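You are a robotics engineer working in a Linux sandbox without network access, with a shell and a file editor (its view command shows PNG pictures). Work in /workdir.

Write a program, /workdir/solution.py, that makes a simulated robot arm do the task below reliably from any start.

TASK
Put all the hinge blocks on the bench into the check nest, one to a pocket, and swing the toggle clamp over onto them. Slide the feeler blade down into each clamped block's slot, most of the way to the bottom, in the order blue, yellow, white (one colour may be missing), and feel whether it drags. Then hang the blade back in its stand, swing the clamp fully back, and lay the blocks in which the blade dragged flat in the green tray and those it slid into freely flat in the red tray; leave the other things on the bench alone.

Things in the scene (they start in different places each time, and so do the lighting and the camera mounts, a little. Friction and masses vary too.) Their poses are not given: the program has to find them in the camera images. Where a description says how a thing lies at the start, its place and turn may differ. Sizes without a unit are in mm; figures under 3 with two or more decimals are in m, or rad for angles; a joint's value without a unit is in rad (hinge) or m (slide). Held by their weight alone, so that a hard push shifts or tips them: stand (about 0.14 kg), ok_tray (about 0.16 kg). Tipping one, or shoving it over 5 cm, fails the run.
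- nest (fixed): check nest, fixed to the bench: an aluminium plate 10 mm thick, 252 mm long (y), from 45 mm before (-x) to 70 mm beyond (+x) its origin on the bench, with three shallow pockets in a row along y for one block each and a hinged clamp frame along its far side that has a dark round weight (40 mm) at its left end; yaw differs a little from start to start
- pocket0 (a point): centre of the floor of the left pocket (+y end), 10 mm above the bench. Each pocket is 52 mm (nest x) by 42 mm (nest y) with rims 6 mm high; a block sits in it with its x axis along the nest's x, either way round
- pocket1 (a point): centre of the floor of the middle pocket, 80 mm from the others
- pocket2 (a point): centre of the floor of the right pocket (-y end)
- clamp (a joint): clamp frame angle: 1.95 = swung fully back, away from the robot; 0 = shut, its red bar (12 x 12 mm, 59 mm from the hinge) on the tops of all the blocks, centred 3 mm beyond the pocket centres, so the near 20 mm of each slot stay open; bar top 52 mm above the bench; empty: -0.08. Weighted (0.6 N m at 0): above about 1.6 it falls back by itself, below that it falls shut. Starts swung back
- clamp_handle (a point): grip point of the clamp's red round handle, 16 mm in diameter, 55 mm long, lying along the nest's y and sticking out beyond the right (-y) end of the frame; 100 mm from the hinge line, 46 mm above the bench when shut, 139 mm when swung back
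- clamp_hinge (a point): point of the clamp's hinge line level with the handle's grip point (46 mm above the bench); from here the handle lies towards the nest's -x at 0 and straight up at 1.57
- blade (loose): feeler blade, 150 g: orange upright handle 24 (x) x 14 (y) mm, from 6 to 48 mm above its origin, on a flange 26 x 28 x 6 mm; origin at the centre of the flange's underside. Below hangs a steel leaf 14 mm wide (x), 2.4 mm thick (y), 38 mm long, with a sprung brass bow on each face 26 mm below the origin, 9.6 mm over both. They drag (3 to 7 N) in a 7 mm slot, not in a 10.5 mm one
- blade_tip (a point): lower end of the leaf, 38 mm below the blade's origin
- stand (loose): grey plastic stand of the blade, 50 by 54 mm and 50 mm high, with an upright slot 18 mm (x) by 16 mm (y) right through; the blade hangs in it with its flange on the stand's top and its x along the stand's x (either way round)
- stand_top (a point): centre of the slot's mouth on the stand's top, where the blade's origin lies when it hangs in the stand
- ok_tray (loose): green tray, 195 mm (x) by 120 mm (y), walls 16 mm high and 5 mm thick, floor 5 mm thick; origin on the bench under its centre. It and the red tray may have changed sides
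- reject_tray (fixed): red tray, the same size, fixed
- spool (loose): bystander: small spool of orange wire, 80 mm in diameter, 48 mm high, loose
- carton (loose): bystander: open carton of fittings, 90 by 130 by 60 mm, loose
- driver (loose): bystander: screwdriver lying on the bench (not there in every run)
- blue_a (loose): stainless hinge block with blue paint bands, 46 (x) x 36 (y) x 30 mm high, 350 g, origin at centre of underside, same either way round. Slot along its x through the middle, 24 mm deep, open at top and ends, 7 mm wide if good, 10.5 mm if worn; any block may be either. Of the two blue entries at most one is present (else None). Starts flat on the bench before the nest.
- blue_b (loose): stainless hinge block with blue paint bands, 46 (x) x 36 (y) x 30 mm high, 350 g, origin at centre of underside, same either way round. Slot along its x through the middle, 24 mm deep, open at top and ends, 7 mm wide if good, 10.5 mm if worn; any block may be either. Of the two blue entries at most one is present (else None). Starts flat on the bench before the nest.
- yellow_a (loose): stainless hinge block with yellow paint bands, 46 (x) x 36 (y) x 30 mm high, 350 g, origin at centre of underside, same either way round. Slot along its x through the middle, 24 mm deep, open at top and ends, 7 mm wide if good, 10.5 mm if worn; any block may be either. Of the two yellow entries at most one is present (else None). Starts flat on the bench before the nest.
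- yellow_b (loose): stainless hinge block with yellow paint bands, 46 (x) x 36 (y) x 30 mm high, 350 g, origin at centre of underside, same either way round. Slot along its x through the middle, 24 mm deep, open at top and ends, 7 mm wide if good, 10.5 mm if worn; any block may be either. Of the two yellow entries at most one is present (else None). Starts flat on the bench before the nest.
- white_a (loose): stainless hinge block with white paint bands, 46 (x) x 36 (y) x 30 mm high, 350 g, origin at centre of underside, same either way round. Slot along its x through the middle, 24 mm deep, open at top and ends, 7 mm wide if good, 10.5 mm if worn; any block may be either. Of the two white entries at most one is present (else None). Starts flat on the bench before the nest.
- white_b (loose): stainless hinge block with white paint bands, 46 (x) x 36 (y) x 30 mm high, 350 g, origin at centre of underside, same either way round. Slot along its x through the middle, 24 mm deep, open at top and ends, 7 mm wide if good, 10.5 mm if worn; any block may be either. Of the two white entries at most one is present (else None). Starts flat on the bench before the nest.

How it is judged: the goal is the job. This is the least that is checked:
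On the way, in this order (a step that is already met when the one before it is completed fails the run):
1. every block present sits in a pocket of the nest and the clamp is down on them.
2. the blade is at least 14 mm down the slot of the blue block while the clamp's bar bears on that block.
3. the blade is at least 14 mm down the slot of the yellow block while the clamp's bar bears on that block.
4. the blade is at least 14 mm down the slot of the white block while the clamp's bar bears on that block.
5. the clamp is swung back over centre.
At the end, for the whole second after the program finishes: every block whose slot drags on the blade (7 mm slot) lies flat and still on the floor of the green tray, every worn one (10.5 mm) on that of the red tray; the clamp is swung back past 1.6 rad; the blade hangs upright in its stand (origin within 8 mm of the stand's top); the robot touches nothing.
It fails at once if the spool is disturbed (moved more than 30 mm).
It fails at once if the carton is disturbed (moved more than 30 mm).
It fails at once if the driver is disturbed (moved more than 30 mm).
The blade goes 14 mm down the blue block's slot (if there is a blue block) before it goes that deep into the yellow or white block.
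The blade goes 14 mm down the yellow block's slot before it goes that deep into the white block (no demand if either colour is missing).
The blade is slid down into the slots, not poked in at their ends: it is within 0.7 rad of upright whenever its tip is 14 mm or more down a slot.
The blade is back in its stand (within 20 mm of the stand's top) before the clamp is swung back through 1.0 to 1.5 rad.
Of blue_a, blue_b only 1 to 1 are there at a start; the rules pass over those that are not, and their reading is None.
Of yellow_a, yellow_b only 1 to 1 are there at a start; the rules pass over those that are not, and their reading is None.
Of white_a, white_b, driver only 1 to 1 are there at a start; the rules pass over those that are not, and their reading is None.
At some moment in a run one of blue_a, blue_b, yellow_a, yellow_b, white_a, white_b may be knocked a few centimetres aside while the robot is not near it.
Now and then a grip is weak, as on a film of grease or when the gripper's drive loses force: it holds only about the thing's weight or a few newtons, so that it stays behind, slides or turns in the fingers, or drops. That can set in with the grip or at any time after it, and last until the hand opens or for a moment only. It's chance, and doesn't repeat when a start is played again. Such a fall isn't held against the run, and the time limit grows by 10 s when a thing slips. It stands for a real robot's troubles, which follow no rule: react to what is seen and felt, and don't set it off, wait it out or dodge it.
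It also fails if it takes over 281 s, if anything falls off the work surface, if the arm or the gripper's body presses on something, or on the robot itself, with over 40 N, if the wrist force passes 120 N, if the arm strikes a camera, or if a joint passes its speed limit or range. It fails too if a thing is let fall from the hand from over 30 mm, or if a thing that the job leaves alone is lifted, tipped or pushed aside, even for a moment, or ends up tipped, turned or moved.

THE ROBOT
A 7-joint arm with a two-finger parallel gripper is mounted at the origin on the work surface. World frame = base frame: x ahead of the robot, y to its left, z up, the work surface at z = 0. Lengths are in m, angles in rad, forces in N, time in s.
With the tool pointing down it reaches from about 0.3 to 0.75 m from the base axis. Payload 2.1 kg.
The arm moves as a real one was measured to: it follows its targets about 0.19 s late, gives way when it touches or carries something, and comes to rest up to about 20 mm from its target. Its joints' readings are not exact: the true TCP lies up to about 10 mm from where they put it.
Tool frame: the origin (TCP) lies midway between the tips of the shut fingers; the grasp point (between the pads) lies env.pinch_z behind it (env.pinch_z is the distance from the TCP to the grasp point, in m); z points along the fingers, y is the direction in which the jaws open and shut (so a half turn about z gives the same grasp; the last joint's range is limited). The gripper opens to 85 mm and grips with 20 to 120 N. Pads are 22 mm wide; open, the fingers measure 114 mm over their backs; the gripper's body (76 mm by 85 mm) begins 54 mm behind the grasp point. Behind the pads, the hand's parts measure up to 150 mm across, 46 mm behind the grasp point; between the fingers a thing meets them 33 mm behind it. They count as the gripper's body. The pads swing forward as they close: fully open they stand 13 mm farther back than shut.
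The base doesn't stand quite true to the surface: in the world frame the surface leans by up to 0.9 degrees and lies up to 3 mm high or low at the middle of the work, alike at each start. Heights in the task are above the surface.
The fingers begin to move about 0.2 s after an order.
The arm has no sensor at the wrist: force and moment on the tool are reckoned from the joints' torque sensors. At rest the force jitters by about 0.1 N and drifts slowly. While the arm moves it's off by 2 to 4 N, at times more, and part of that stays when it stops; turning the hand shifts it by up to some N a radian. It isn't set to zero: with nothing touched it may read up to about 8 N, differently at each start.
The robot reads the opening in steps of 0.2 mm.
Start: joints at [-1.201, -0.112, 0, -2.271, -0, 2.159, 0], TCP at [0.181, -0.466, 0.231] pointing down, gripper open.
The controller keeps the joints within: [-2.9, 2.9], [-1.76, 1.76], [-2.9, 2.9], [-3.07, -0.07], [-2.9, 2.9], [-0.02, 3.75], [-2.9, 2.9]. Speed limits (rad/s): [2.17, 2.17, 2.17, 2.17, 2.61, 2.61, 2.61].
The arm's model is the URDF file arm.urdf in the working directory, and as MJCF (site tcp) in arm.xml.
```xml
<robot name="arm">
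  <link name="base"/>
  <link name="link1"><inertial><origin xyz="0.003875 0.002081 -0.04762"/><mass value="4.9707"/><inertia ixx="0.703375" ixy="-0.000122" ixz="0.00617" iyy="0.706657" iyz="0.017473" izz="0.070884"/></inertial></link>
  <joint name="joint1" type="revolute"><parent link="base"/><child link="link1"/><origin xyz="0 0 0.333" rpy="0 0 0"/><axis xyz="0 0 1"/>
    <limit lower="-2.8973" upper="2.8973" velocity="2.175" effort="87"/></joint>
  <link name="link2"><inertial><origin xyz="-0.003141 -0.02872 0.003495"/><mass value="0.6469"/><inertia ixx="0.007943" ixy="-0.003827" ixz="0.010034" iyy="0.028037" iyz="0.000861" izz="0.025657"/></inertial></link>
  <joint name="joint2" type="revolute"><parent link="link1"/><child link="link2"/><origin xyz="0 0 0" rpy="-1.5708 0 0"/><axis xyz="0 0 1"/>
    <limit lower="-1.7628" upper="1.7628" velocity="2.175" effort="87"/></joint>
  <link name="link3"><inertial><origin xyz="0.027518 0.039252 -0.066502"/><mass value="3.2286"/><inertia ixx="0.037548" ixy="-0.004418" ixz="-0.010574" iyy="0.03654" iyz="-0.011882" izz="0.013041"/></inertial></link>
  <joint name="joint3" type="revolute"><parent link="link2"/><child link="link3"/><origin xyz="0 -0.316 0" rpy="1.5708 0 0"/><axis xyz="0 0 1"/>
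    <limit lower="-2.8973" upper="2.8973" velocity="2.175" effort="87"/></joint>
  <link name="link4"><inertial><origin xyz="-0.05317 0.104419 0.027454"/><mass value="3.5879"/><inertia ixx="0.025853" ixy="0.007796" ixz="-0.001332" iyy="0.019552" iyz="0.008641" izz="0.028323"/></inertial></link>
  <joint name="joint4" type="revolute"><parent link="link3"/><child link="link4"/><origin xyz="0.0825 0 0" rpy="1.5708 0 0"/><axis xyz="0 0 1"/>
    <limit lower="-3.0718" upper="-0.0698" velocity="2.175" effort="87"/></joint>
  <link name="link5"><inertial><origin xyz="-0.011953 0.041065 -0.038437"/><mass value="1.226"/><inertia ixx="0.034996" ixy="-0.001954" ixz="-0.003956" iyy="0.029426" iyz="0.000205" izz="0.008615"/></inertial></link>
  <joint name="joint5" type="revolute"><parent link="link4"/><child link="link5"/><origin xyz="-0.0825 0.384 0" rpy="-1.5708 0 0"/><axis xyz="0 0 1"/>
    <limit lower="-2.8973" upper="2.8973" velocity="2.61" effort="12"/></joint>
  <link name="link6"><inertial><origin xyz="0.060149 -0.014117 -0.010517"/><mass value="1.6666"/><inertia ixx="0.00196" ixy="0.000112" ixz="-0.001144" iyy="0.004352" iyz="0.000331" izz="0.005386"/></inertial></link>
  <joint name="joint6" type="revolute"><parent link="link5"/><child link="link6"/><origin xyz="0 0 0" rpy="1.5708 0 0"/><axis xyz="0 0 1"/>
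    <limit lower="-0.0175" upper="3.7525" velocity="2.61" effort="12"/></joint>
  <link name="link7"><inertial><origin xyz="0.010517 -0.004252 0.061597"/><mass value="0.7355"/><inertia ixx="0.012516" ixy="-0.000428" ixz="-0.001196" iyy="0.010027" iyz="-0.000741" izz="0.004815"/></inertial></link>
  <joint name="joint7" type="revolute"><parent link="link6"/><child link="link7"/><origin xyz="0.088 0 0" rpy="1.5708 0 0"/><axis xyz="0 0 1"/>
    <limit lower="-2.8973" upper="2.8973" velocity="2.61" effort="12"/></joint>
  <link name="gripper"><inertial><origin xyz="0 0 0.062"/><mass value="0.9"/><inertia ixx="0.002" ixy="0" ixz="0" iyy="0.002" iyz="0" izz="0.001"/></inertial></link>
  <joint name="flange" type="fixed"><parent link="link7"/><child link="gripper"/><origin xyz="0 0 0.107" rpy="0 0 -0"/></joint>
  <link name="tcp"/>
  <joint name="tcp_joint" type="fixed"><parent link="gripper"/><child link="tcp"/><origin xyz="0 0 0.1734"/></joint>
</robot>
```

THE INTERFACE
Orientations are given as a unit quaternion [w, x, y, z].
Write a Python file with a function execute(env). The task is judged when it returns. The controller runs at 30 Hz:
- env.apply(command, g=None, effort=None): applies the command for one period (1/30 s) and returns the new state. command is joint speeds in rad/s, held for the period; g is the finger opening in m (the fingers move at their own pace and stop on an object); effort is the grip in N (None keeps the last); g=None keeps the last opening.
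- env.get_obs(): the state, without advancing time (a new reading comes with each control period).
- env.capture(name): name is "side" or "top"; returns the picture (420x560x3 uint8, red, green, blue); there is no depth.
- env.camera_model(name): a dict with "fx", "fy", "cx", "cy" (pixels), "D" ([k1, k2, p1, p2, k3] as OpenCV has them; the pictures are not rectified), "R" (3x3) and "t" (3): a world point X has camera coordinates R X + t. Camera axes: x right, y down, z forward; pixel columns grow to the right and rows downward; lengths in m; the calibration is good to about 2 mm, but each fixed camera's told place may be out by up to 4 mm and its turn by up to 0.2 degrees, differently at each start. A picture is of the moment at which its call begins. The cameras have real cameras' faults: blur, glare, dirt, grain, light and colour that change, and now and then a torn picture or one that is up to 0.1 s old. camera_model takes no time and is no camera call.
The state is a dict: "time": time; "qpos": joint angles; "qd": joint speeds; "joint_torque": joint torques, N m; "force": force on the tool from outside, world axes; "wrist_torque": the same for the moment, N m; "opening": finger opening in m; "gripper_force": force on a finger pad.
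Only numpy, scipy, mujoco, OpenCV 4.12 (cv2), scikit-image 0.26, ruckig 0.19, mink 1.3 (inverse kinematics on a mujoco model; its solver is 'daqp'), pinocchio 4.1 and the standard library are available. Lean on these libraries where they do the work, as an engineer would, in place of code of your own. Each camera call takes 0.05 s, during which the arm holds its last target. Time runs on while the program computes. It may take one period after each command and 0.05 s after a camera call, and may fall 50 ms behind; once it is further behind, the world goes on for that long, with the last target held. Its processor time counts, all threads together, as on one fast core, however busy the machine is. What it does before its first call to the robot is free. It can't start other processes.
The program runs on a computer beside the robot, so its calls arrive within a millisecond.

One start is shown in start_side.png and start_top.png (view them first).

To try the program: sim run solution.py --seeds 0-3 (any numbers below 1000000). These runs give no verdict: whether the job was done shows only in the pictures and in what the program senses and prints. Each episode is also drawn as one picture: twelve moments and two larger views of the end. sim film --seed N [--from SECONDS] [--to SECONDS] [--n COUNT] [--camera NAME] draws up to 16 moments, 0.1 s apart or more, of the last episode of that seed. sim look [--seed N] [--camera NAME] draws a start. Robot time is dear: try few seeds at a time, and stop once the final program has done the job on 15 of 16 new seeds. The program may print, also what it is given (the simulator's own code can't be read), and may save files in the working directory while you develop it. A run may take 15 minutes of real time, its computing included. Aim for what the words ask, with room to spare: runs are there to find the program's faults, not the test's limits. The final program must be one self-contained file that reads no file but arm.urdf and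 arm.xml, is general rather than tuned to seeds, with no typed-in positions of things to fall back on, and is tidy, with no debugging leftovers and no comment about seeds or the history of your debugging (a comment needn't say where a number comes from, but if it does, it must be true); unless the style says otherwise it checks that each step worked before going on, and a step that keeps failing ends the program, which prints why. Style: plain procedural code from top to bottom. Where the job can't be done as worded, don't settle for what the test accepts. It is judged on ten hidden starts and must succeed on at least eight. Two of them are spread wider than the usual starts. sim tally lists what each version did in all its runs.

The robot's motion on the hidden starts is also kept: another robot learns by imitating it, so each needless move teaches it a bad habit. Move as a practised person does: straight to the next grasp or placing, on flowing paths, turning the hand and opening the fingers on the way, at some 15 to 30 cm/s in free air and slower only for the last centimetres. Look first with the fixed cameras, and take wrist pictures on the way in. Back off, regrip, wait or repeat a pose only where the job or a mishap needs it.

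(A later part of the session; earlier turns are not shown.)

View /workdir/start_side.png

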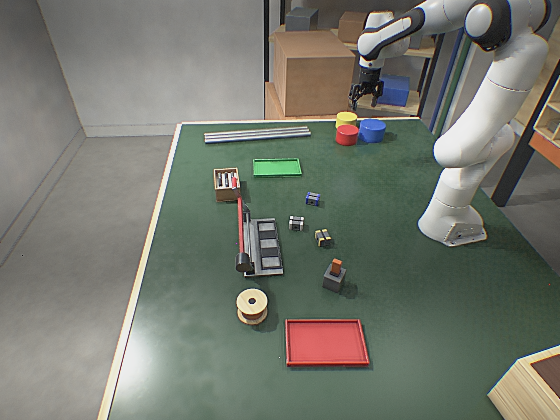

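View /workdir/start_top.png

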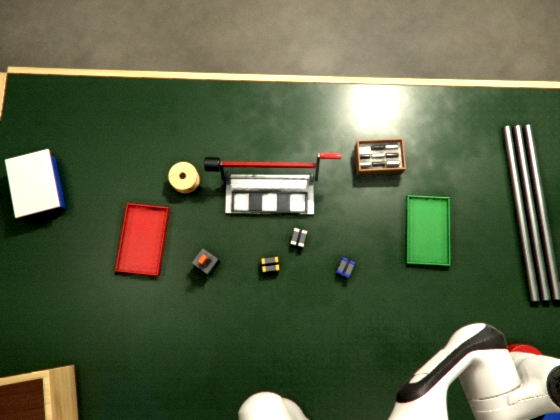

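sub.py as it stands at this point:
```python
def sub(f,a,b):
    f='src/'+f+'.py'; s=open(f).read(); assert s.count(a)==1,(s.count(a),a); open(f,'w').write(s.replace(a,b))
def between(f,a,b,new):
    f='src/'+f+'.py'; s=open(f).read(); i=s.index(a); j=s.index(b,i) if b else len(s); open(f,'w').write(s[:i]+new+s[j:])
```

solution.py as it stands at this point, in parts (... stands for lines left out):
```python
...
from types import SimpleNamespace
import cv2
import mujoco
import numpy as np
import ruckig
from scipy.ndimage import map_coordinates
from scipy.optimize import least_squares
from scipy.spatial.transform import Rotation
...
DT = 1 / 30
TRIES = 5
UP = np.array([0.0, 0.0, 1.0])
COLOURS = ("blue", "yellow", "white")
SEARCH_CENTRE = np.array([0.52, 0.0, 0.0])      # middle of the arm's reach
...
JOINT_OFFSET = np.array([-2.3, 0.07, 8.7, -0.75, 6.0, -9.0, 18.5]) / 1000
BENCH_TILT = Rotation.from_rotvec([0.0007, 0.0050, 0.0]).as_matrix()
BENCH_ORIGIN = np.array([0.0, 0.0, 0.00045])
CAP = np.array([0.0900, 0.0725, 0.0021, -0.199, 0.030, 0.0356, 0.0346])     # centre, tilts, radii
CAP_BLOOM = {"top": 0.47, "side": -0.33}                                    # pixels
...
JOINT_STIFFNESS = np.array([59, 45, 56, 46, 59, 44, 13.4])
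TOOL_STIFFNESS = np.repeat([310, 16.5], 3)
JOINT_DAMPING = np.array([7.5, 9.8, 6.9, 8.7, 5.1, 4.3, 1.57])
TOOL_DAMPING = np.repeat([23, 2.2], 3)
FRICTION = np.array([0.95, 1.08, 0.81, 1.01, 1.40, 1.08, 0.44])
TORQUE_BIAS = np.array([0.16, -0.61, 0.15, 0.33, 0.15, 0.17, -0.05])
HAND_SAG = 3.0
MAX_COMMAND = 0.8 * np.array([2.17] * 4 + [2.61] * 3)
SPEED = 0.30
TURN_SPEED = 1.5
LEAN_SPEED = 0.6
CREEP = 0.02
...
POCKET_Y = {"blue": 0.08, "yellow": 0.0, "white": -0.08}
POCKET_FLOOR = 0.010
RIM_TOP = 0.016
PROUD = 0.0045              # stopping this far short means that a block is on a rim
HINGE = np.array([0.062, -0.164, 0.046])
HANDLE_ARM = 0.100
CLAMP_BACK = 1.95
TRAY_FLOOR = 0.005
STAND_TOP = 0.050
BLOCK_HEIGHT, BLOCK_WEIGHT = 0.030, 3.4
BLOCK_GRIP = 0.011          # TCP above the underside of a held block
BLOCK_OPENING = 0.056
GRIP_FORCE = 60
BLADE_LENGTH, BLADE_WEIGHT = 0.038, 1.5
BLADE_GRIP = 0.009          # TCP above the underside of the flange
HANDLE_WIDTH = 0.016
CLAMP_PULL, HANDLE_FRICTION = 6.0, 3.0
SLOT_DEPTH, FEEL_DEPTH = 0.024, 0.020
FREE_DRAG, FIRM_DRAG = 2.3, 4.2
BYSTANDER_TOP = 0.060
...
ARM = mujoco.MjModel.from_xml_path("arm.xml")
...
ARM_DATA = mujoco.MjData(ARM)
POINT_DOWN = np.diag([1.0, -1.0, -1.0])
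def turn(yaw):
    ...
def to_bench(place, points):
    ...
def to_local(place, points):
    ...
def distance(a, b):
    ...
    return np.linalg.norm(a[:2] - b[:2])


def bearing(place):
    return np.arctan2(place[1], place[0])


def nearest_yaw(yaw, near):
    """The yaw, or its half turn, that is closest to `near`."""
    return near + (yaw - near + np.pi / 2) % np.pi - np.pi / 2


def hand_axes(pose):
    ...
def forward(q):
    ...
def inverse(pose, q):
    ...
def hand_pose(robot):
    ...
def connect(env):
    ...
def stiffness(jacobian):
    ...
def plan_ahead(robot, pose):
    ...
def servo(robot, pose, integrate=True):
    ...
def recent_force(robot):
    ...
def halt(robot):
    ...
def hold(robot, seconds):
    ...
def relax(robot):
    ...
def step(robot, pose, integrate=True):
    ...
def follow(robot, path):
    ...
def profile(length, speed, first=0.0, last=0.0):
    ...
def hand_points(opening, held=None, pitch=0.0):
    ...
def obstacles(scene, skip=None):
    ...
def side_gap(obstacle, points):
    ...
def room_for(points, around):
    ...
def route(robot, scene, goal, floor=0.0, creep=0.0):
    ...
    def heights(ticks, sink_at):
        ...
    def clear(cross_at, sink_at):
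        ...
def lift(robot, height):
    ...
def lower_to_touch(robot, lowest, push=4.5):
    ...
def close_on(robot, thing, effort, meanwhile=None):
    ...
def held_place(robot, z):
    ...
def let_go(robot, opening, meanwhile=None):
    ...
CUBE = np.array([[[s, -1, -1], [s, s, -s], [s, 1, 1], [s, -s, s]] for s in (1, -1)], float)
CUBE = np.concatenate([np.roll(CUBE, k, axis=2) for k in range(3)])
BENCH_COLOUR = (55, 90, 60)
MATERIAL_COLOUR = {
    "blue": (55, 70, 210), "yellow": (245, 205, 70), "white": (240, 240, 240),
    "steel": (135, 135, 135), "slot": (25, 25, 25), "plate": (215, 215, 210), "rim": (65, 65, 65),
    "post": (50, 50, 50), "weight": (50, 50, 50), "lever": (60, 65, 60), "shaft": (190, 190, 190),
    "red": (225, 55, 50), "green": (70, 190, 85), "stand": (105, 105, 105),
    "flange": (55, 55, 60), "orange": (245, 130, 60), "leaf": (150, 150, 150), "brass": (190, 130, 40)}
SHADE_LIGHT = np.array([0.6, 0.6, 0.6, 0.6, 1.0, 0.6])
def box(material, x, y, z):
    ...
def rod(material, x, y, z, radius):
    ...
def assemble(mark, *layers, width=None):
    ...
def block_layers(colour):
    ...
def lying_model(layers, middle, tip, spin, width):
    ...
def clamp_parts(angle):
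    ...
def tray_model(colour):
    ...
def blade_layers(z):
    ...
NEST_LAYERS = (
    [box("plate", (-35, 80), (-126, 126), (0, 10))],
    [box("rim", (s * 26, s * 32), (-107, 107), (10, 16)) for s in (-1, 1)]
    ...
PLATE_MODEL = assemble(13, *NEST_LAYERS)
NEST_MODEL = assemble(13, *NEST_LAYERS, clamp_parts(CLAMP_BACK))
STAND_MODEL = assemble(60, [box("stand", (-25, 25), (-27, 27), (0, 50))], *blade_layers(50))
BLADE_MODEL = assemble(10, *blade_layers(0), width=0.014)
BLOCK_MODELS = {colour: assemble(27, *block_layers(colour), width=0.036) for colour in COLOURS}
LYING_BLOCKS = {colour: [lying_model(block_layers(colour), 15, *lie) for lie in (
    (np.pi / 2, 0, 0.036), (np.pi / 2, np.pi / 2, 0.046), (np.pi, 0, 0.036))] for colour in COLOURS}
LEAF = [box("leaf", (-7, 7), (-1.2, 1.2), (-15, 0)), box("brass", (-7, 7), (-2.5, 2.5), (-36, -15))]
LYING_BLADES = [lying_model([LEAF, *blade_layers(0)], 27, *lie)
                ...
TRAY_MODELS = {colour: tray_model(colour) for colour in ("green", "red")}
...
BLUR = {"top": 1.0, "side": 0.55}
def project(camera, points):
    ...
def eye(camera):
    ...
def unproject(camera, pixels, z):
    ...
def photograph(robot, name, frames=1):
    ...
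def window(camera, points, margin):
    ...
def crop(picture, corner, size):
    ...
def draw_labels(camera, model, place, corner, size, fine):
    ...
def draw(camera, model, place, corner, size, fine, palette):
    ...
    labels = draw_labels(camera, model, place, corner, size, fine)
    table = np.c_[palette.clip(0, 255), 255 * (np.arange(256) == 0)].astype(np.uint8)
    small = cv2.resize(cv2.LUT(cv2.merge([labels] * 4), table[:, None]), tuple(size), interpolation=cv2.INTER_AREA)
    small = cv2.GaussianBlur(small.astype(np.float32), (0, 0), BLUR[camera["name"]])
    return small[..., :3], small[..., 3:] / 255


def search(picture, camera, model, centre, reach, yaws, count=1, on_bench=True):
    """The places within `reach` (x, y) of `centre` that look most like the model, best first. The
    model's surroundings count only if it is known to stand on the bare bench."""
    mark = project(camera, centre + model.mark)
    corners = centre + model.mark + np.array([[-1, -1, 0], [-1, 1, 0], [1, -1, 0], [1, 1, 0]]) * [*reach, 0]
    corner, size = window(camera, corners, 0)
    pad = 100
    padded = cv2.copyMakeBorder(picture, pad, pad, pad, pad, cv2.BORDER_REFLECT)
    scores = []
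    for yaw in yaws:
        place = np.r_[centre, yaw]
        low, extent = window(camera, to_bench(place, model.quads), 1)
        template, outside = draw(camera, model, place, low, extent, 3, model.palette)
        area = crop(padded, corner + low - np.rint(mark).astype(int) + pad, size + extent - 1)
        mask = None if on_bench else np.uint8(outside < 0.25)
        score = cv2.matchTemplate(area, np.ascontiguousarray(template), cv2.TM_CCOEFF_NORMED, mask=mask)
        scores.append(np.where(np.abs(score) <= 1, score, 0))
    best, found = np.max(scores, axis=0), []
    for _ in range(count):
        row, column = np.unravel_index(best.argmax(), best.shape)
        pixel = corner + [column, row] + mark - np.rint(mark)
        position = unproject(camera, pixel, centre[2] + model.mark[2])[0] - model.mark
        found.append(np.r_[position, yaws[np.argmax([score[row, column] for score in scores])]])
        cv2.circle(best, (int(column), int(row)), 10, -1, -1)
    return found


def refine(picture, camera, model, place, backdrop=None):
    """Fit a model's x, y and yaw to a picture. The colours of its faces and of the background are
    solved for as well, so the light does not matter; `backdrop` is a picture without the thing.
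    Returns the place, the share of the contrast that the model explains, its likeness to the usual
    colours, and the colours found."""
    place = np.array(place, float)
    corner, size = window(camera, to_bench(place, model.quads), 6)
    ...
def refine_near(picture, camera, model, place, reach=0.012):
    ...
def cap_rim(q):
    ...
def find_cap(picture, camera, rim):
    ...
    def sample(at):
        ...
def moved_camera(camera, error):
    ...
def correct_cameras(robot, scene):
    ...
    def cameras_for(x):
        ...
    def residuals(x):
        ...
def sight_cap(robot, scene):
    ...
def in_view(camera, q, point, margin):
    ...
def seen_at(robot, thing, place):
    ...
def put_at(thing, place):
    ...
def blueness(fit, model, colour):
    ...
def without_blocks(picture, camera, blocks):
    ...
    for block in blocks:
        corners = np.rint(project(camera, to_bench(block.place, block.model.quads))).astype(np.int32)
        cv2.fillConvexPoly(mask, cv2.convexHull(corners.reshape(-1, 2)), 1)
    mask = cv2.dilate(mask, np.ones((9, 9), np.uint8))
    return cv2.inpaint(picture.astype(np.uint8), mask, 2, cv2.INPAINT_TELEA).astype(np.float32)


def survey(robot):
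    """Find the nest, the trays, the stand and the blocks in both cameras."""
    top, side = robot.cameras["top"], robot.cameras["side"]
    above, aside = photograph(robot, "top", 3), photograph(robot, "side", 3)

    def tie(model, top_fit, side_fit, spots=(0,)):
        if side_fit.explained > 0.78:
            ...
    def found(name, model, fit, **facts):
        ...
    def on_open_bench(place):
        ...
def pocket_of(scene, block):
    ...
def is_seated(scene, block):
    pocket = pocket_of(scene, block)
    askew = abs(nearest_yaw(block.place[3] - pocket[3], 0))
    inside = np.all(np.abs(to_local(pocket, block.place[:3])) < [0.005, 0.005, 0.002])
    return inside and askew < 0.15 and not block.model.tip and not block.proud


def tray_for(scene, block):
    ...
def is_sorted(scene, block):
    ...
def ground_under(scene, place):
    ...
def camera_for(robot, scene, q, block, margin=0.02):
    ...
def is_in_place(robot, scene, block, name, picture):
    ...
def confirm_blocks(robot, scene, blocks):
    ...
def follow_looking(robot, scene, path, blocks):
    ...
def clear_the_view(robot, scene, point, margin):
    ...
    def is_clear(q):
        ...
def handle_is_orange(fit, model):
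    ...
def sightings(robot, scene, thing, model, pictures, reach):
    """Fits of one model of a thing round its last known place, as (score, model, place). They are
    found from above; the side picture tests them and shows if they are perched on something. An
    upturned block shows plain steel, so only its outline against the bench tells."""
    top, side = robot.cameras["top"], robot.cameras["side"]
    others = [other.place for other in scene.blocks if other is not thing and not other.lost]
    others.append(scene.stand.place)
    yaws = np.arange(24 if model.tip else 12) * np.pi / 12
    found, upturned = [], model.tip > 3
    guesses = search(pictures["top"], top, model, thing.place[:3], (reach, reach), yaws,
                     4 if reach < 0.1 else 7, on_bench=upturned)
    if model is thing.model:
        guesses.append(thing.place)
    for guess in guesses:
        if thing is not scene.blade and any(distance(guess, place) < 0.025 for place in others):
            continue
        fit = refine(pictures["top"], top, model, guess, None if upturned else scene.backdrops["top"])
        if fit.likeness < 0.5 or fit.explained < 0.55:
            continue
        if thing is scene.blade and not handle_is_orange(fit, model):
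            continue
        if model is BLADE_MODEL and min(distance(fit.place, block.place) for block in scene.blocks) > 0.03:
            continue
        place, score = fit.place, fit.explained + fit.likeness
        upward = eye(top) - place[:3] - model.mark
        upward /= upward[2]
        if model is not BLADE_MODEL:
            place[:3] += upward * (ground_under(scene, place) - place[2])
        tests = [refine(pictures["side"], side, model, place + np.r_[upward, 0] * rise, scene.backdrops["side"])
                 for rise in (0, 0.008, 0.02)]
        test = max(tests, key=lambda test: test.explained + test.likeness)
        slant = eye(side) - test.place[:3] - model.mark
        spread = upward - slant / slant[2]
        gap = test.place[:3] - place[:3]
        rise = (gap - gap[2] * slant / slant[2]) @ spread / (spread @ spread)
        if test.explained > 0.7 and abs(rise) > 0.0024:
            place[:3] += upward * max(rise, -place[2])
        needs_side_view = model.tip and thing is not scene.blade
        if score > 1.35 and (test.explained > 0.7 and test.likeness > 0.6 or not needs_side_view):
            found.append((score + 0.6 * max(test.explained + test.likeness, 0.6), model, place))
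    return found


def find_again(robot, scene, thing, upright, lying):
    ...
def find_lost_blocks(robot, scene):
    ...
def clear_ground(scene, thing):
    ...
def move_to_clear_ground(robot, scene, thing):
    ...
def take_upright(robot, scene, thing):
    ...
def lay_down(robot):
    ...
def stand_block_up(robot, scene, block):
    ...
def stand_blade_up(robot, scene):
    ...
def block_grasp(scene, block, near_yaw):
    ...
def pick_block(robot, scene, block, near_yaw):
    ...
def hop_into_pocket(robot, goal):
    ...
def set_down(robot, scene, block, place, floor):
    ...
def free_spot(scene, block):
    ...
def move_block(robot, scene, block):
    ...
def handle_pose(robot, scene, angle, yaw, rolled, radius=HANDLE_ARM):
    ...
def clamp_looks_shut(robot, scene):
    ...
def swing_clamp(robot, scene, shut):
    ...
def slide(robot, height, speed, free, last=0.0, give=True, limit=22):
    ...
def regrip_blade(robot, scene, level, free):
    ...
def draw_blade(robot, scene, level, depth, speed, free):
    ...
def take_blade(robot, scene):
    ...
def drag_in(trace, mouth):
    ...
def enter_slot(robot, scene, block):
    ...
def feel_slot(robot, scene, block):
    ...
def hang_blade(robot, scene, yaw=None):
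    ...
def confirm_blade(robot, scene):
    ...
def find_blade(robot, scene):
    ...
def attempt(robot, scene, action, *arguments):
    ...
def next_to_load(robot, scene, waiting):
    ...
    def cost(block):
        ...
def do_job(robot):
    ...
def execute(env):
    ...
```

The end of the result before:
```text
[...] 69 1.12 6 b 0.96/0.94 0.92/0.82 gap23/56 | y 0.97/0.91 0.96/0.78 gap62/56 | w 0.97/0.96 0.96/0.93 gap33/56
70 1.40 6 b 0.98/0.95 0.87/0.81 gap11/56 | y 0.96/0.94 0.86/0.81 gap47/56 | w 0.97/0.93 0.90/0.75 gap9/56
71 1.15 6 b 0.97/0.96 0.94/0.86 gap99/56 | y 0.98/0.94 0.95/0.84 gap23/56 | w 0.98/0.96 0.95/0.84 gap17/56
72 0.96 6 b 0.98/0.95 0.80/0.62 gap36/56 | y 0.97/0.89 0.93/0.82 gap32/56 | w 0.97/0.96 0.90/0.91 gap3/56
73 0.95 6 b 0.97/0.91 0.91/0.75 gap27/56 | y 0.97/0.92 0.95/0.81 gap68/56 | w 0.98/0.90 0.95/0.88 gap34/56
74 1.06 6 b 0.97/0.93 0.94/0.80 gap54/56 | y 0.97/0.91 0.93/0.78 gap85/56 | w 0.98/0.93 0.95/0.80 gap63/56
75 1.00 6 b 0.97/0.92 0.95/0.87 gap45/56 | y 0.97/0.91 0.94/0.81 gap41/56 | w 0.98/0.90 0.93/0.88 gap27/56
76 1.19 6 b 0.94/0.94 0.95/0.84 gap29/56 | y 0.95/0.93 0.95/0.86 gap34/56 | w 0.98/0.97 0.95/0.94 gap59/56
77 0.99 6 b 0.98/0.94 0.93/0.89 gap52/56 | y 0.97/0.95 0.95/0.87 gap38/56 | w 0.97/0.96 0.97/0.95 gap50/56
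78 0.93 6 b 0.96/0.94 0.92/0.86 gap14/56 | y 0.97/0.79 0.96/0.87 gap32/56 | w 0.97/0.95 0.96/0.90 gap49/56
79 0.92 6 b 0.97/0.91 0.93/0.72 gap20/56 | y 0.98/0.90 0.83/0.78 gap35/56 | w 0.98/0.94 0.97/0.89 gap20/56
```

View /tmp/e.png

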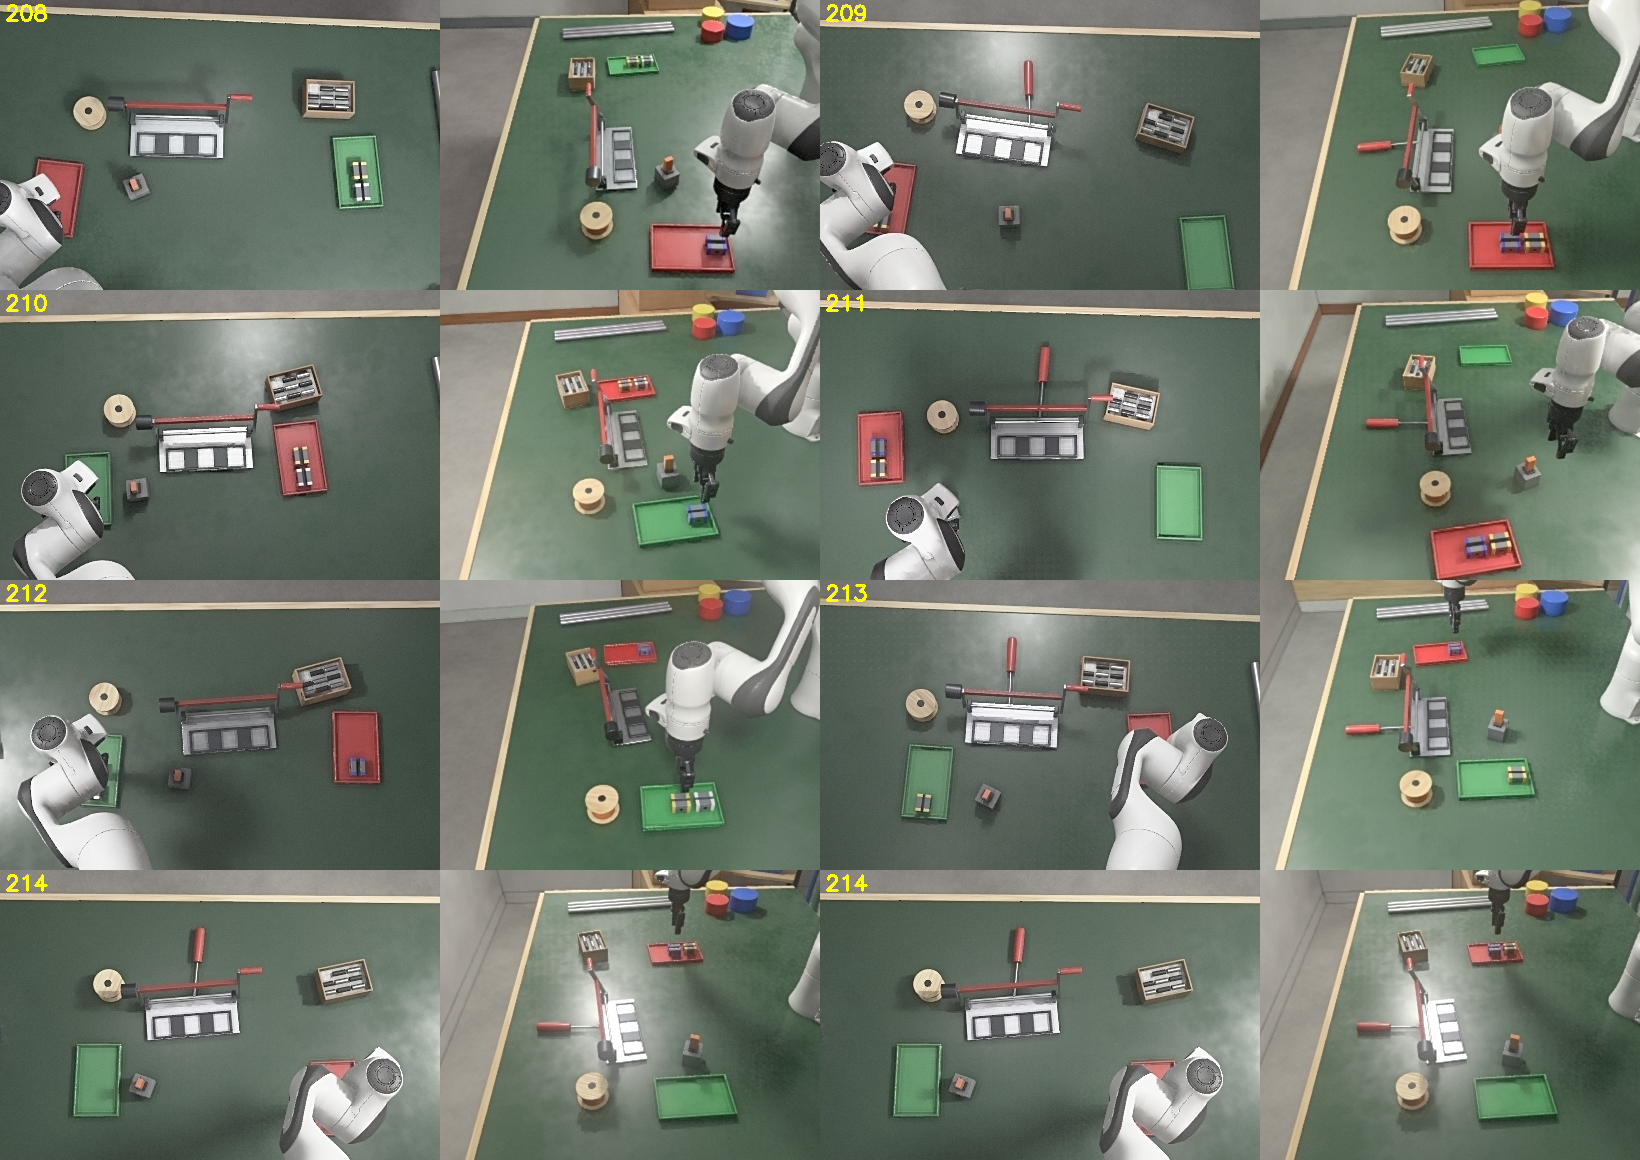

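```bash
cd /workdir; python3 -c "
import pickle,cv2,numpy as np
R=[]
for s in (32,39,53,56):
    d=pickle.load(open(f'data/s{s}.pkl','rb')); R.append(np.hstack([d['top'][0][60:380,20:540],d['side'][0][100:420,100:460]]))
cv2.imwrite('/tmp/a.png',np.vstack([np.hstack(R[:2]),np.hstack(R[2:])])[...,::-1])"; cp /tmp/b.png /tmp/b1.png; python3 -c "
import cv2; im=cv2.imread('/tmp/b.png'); print(im.shape); cv2.imwrite('/tmp/b1.png',im[:1680]); cv2.imwrite('/tmp/b2.png',im[1680:])"
```

View /tmp/a.png

```text
(3360, 1720, 3)
```

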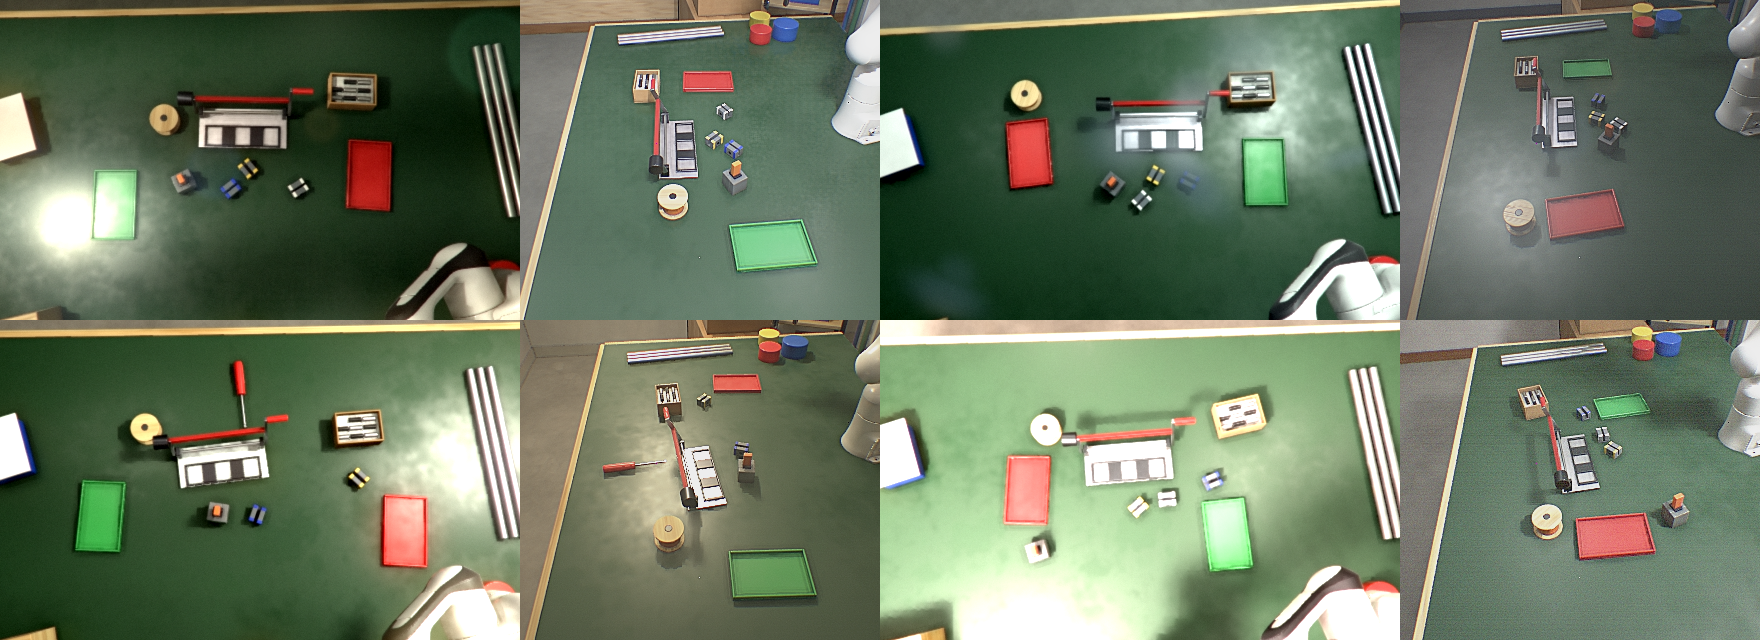

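```bash
cd /workdir; export OMP_NUM_THREADS=1; cat > t_f.py <<'E'
import pickle,sys,time
exec(open('t_sv.py').read().split('out=[]')[0])
for s,m,px,yaws in ((32,TRAY_MODELS['green'],(135,265),np.linspace(-.6,.6,7)),(53,TRAY_MODELS['red'],(425,270),np.linspace(-.6,.6,7)),(215,TRAY_MODELS['red'],(160,222),np.linspace(-.6,.6,7)),(39,BLOCK_MODELS['blue'],(328,241),np.arange(12)*np.pi/12),(56,STAND_MODEL,(177,290),np.arange(12)*np.pi/12),(56,BLOCK_MODELS['white'],(307,238),np.arange(12)*np.pi/12),(56,BLOCK_MODELS['white'],(278,246),np.arange(12)*np.pi/12)):
    D=pickle.load(open(f'data/s{s}.pkl','rb')); r=connect(E(D)); P={n:photograph(r,n,3) for n in r.cameras}
    c=unproject(r.cameras['top'],px,m.mark[2])[0]*[1,1,0]
    print(s,'global',[g for g in search(P['top'],r.cameras['top'],m,SEARCH_CENTRE,(.27,.6),yaws,2)])
    for n in P:
        g=search(P[n],r.cameras[n],m,c,(.03,.03),yaws)[0]; f=refine(P[n],r.cameras[n],m,g); print('  ',n,g,f.place,round(f.explained,2),round(f.likeness,2))
    g=f.place; f=refine(P['top'],r.cameras['top'],m,g); print('   top from side',f.place,round(f.explained,2),round(f.likeness,2))
E
python3 t_f.py
```

```text
32 global [array([ 0.768, -0.424,  0.   ,  0.2  ]), array([0.405, 0.42 , 0.   , 0.   ])]
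   top [0.403 0.426 0.    0.   ] [0.401 0.427 0.    0.005] 0.67 0.46
   side [0.404 0.414 0.    0.   ] [ 0.405  0.415  0.    -0.013] 0.93 0.88
   top from side [0.402 0.427 0.    0.001] 0.68 0.46
53 global [array([ 0.37 , -0.417,  0.   , -0.2  ]), array([ 0.343, -0.407,  0.   ,  0.4  ])]
   top [ 0.373 -0.419  0.    -0.2  ] [ 0.374 -0.418  0.    -0.079] 0.81 0.41
   side [ 0.366 -0.431  0.     0.   ] [ 0.368 -0.426  0.    -0.074] 0.96 0.85
   top from side [ 0.374 -0.418  0.    -0.077] 0.81 0.42
215 global [array([0.577, 0.356, 0.   , 0.   ]), array([0.547, 0.354, 0.   , 0.2  ])]
   top [0.576 0.36  0.    0.2  ] [0.578 0.358 0.    0.067] 0.78 0.4
   side [0.581 0.356 0.    0.   ] [0.581 0.357 0.    0.067] 0.96 0.89
   top from side [0.578 0.358 0.    0.067] 0.78 0.4
39 global [array([ 0.624,  0.02 , -0.   ,  1.571]), array([ 0.596,  0.048, -0.   ,  0.   ])]
   top [ 0.473 -0.136 -0.     1.047] [ 0.472 -0.136 -0.     1.045] 0.94 0.55
   side [ 0.474 -0.139  0.     1.047] [ 0.471 -0.139  0.     1.025] 0.95 0.77
   top from side [ 0.471 -0.137  0.     1.043] 0.94 0.54
56 global [array([ 0.602, -0.397,  0.   ,  1.571]), array([ 0.416, -0.223,  0.   ,  1.833])]
   top [0.339 0.291 0.    0.262] [0.341 0.289 0.    0.274] 0.95 0.49
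   side [0.337 0.296 0.    0.262] [0.336 0.295 0.    0.301] 0.93 0.74
   top from side [0.34  0.296 0.    0.222] 0.88 0.34
56 global [array([ 0.454,  0.008, -0.   ,  2.356]), array([ 0.475, -0.075, -0.   ,  1.571])]
   top [ 0.475 -0.074 -0.     1.571] [ 0.477 -0.077 -0.     1.624] 0.94 0.68
   side [ 0.472 -0.07   0.     1.571] [ 0.472 -0.069  0.     1.622] 0.94 0.87
   top from side [ 0.477 -0.077  0.     1.629] 0.94 0.71
56 global [array([ 0.454,  0.008, -0.   ,  2.356]), array([ 0.475, -0.075, -0.   ,  1.571])]
   top [ 0.455  0.009 -0.     2.356] [ 0.457  0.008 -0.     2.267] 0.93 0.71
   side [0.452 0.012 0.    2.356] [0.452 0.012 0.    2.288] 0.96 0.75
   top from side [0.457 0.008 0.    2.269] 0.93 0.71
```

```bash
cd /workdir; export OMP_NUM_THREADS=1; cp -r src src_v1; cp solution.py solution_v1.py; python3 - <<'E'
from sub import *
sub('c_vision','''def search(picture, camera, model, centre, reach, yaws, count=1, on_bench=True):
    """The places within `reach` (x, y) of `centre` that look most like the model, best first. The
    model's surroundings count only if it is known to stand on the bare bench."""''','''def matches(picture, camera, model, centre, reach, yaws, count=1, on_bench=True):
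    """The places within `reach` (x, y) of `centre` that look most like the model, as (score, place),
    best first. The model's surroundings count only if it is known to stand on the bare bench."""''')
sub('c_vision','''        found.append(np.r_[position, yaws[np.argmax([score[row, column] for score in scores])]])
''','''        yaw = yaws[np.argmax([score[row, column] for score in scores])]
        found.append((best[row, column], np.r_[position, yaw]))
''')
sub('c_vision','''def refine(picture,''','''def search(*arguments, **options):
    return [place for _, place in matches(*arguments, **options)]


def refine(picture,''')
between('d_scene','def survey',None,'''def guesses(robot, pictures, model, yaws, count):
    """Likely places of a thing: first from the top picture and then, in case glare or dirt hides it
    there, from the side picture, which is searched in patches because of its perspective."""
    yield from search(pictures["top"], robot.cameras["top"], model, SEARCH_CENTRE, (0.26, 0.52), yaws, count)
    side = robot.cameras["side"]
    patches = [SEARCH_CENTRE + [x, y, 0] for x in (-0.17, 0, 0.17) for y in np.linspace(-0.4, 0.4, 5)]
    found = [matches(pictures["side"], side, model, patch, (0.085, 0.1), yaws)[0] for patch in patches
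             if np.all(np.abs(project(side, patch) - [280, 210]) < [280, 210])]
    for _, place in sorted(found, key=lambda match: -match[0])[:count]:
        yield place


def fit_both(robot, pictures, model, guess):
    """A model's fits near a guess in the top and side pictures, and their joint quality, at most 4."""
    top = refine_near(pictures["top"], robot.cameras["top"], model, guess)
    side = refine_near(pictures["side"], robot.cameras["side"], model, top.place)
    quality = sum(max(fit.explained, 0) + max(fit.likeness, 0) for fit in (top, side))
    return SimpleNamespace(model=model, top=top, side=side, quality=quality)


def locate(robot, pictures, name, model, yaws, count=3, allowed=None):
    """The best fits of a thing of which there is one."""
    tried = []
    for guess in guesses(robot, pictures, model, yaws, count):
        if allowed is None or allowed(guess):
            tried.append(fit_both(robot, pictures, model, guess))
            if tried[-1].quality > 3.05:
                break
    best = max(tried, key=lambda fits: fits.quality, default=None)
    print("   locate", name, [round(fits.quality, 2) for fits in tried])  # DEV
    if best is None or best.quality < 2.3:
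        raise RuntimeError(f"the {name} was not found")
    return best


def locate_blocks(robot, pictures, allowed):
    """The fits of the two or three blocks, by colour."""
    yaws, found = np.arange(12) * np.pi / 12, []
    sources = {colour: guesses(robot, pictures, BLOCK_MODELS[colour], yaws, count)
               for colour, count in (("blue", 1), ("white", 7))}
    for colour in ["blue"] + ["white"] * 7 + ["blue"] + ["white"] * 5:
        guess = next(sources[colour])
        if not allowed(guess) or any(distance(guess, fits.top.place) < 0.03 for _, fits in found):
            continue
        fits = fit_both(robot, pictures, BLOCK_MODELS[colour], guess)
        top, side = fits.top, fits.side
        clear_from_above = top.explained > 0.82 and top.likeness > 0.56 and (fits.quality > 2.6 or top.likeness > 0.8)
        clear_from_aside = side.explained > 0.88 and side.likeness > 0.65 and top.explained > 0.7
        print("   block", colour, top.place.round(3), np.round([top.explained, top.likeness, side.explained, side.likeness], 2), clear_from_above or clear_from_aside)  # DEV
        if clear_from_above or clear_from_aside:
            found.append((sum(blueness(fit, fits.model, colour) for fit in (top, side)), fits))
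        if len(found) == 3:
            break
    if len(found) < 2:
        raise RuntimeError("fewer than two blocks were found")
    found.sort(key=lambda one: one[0])
    print("   blueness", [round(one[0], 2) for one in found])  # DEV
    if len(found) == 3:
        colours = ("yellow", "white", "blue")
    elif found[1][0] < 0.15:
        colours = ("yellow", "white")
    else:
        colours = ("yellow" if found[0][0] < -0.13 else "white", "blue")
    return {colour: fits for colour, (_, fits) in zip(colours, found)}


def survey(robot):
    """Find the nest, the trays, the stand and the blocks in both cameras."""
    top, side = robot.cameras["top"], robot.cameras["side"]
    pictures = {name: photograph(robot, name, 3) for name in robot.cameras}

    def thing(name, model, place, **facts):
        return seen_at(robot, SimpleNamespace(name=name, model=model, lost=False, **facts), place)

    plate = locate(robot, pictures, "nest", PLATE_MODEL, np.linspace(-0.54, 0.54, 13))
    nest = thing("nest", NEST_MODEL, refine(pictures["top"], top, NEST_MODEL, plate.top.place).place)
    trays = {}
    for colour, model in TRAY_MODELS.items():
        fits = locate(robot, pictures, f"{colour} tray", model, np.linspace(-0.6, 0.6, 7))
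        trays[colour] = thing(f"{colour} tray", model, fits.top.place)

    def off_nest(place):
        return side_gap((nest.place, (-0.035, 0.15), (-0.126, 0.126), 0), place[:3]) > 0.01

    holder = locate(robot, pictures, "stand", STAND_MODEL, np.arange(12) * np.pi / 12, 5, off_nest)
    crosswise = fit_both(robot, pictures, STAND_MODEL, holder.top.place + [0, 0, 0, np.pi / 2])
    print("   crosswise", round(holder.quality - crosswise.quality, 2))  # DEV
    holder = max(holder, crosswise, key=lambda fits: fits.quality)
    stand = thing("stand", STAND_MODEL, holder.top.place)
    blade = thing("blade", BLADE_MODEL, stand.place + [0, 0, STAND_TOP, 0],
                  length=0.016, below=BLADE_LENGTH, weight=BLADE_WEIGHT)

    by_colour = locate_blocks(robot, pictures, lambda place: off_nest(place) and distance(place, stand.place) > 0.03)
    blocks = [thing(f"{colour} block", BLOCK_MODELS[colour], by_colour[colour].top.place, colour=colour,
                    length=0.046, below=0.0, weight=BLOCK_WEIGHT, drags=None, proud=False)
              for colour in COLOURS if colour in by_colour]

    for fits, y in [(plate, -0.08), (plate, 0.08), (holder, 0)] + [(fits, 0) for fits in by_colour.values()]:
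        if fits.side.explained > 0.78:
            a, b = (to_bench(fit.place, fits.model.mark + [0, y, 0]) for fit in (fits.top, fits.side))
            robot.tie_points.append((project(top, a), project(side, b), a[2]))
    if not robot.tie_points:
        raise RuntimeError("the side camera shows none of the things")

    backdrops = {name: without_blocks(pictures[name], camera, blocks) for name, camera in robot.cameras.items()}
    scene = SimpleNamespace(nest=nest, trays=trays, stand=stand, blade=blade, blocks=blocks, backdrops=backdrops,
                            clamp_shut=False, clamp_unsure=False, clamp_proud=False)
    correct_cameras(robot, scene)
    return scene

''')
sub('e_task','''    guesses = search(pictures["top"], top, model, thing.place[:3], (reach, reach), yaws,
                     4 if''','''    starts = search(pictures["top"], top, model, thing.place[:3], (reach, reach), yaws,
                    4 if''')
sub('e_task','guesses.append(thing.place)\n    for guess in guesses:','starts.append(thing.place)\n    for guess in starts:')
E
cat > t_cmp.py <<'E'
import pickle,sys,time,io,contextlib
def load(d):
    g={}; exec(''.join(open(f'{d}/{f}.py').read() for f in('a_head','b_motion','c_vision','d_scene','e_task')),g); return g
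A,B=load('src_v1'),load('src'); import numpy as np
exec('class E'+open('t_sv.py').read().split('class E')[1].split('out=[]')[0])
for s in eval(sys.argv[1]):
    D=pickle.load(open(f'data/s{s}.pkl','rb')); R=[]
    for G in (A,B):
        o=io.StringIO(); t=time.time()
        with contextlib.redirect_stdout(o):
            try: sc=G['survey'](G['connect'](E(D))); R.append({x.name:x.place for x in [sc.nest,sc.stand,*sc.trays.values(),*sc.blocks]})
            except RuntimeError as e: R.append({}); print('FAIL',e)
    d={k[:7]:(round(1e3*np.linalg.norm((R[0][k]-v)[:2]),1),round(A['nearest_yaw']((R[0][k]-v)[3],0),2)) if k in R[0] else 'new' for k,v in R[1].items()}
    d={k:v for k,v in d.items() if v=='new' or v[0]>.7 or abs(v[1])>.03}
    print('==',s,f'{time.time()-t:.1f}s',len(R[0]),len(R[1]),str(d).replace('np.float64',''))
    print(o.getvalue().replace('np.float64',''),end='')
E
nproc; for k in 0 1 2 3; do python3 t_cmp.py "list(range(80))[$k::4]+[215]*($k==0)" > /tmp/c$k.txt & done; wait; cat /tmp/c?.txt > /tmp/c.txt; grep '==\|FAIL' /tmp/c.txt | cut -c1-170
```

```text
1
== 0 1.2s 7 7 {}
== 4 2.1s 6 6 {}
== 8 2.1s 6 6 {}
== 12 1.4s 7 7 {}
== 16 1.5s 7 7 {}
== 20 1.4s 7 7 {}
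== 24 2.2s 6 6 {}
== 28 1.4s 7 7 {}
== 32 2.2s 0 7 {'nest': 'new', 'stand': 'new', 'green t': 'new', 'red tra': 'new', 'blue bl': 'new', 'yellow ': 'new', 'white b': 'new'}
== 36 2.2s 6 6 {}
== 40 2.1s 6 6 {}
== 44 1.3s 7 7 {}
== 48 1.2s 7 7 {}
== 52 1.3s 7 7 {'stand': ((4.6), (0.02)), 'green t': ((0.9), (0.0)), 'white b': ((0.8), (-0.0))}
== 56 2.2s 0 7 {'nest': 'new', 'stand': 'new', 'green t': 'new', 'red tra': 'new', 'blue bl': 'new', 'yellow ': 'new', 'white b': 'new'}
== 60 1.4s 7 7 {'green t': ((1.0), (0.02))}
== 64 1.5s 7 7 {}
== 68 1.4s 7 7 {}
== 72 1.5s 7 7 {}
== 76 1.5s 7 7 {}
== 215 2.1s 0 7 {'nest': 'new', 'stand': 'new', 'green t': 'new', 'red tra': 'new', 'blue bl': 'new', 'yellow ': 'new', 'white b': 'new'}
== 1 1.3s 7 7 {}
== 5 2.3s 7 7 {}
== 9 1.4s 7 7 {}
== 13 1.3s 7 7 {}
== 17 1.4s 7 7 {}
== 21 1.7s 7 7 {}
== 25 2.2s 7 7 {}
== 29 1.4s 7 7 {'green t': ((2.0), (-0.04))}
== 33 1.4s 7 7 {}
== 37 1.5s 7 7 {}
== 41 1.3s 7 7 {}
== 45 1.3s 7 7 {}
== 49 2.1s 6 6 {'green t': ((5.9), (-0.03))}
== 53 2.5s 0 6 {'nest': 'new', 'stand': 'new', 'green t': 'new', 'red tra': 'new', 'blue bl': 'new', 'yellow ': 'new'}
== 57 1.4s 7 7 {'green t': ((1.1), (-0.02))}
== 61 1.3s 7 7 {}
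== 65 1.4s 7 7 {'green t': ((1.7), (0.03))}
== 69 1.5s 7 7 {}
== 73 1.4s 7 7 {}
== 77 1.5s 7 7 {}
== 2 1.3s 7 7 {}
== 6 2.0s 6 6 {}
== 10 2.1s 6 6 {}
== 14 2.2s 6 6 {}
== 18 1.6s 7 7 {}
== 22 2.4s 6 6 {}
== 26 2.2s 6 6 {'green t': ((0.8), (0.0))}
== 30 1.4s 7 7 {'green t': ((1.8), (0.02))}
== 34 1.3s 7 7 {}
== 38 1.4s 7 7 {}
== 42 1.3s 7 7 {}
== 46 1.9s 7 7 {'green t': ((2.2), (0.1))}
== 50 2.1s 7 7 {}
== 54 1.3s 7 7 {}
== 58 2.3s 6 6 {}
== 62 1.4s 7 7 {'green t': ((4.7), (0.0))}
== 66 2.1s 7 7 {'green t': ((9.4), (0.07))}
== 70 1.3s 7 7 {}
== 74 1.7s 7 7 {}
== 78 1.9s 7 7 {'green t': ((832.1), (-0.02))}
== 3 1.2s 7 7 {}
== 7 2.1s 6 6 {}
== 11 2.0s 7 7 {}
== 15 1.2s 7 7 {}
== 19 1.4s 7 7 {}
== 23 1.4s 7 7 {}
== 27 1.4s 7 7 {}
== 31 2.2s 6 6 {}
== 35 2.1s 6 6 {}
== 39 1.9s 6 7 {'blue bl': 'new'}
== 43 2.0s 6 6 {'red tra': ((2.8), (0.0))}
== 47 1.4s 7 7 {}
== 51 1.2s 7 7 {'green t': ((1.3), (0.01))}
== 55 1.2s 7 7 {}
== 59 1.2s 7 7 {}
== 63 1.2s 7 7 {}
== 67 1.3s 7 7 {}
== 71 1.5s 7 7 {}
== 75 1.4s 7 7 {}
== 79 1.4s 7 7 {}
```

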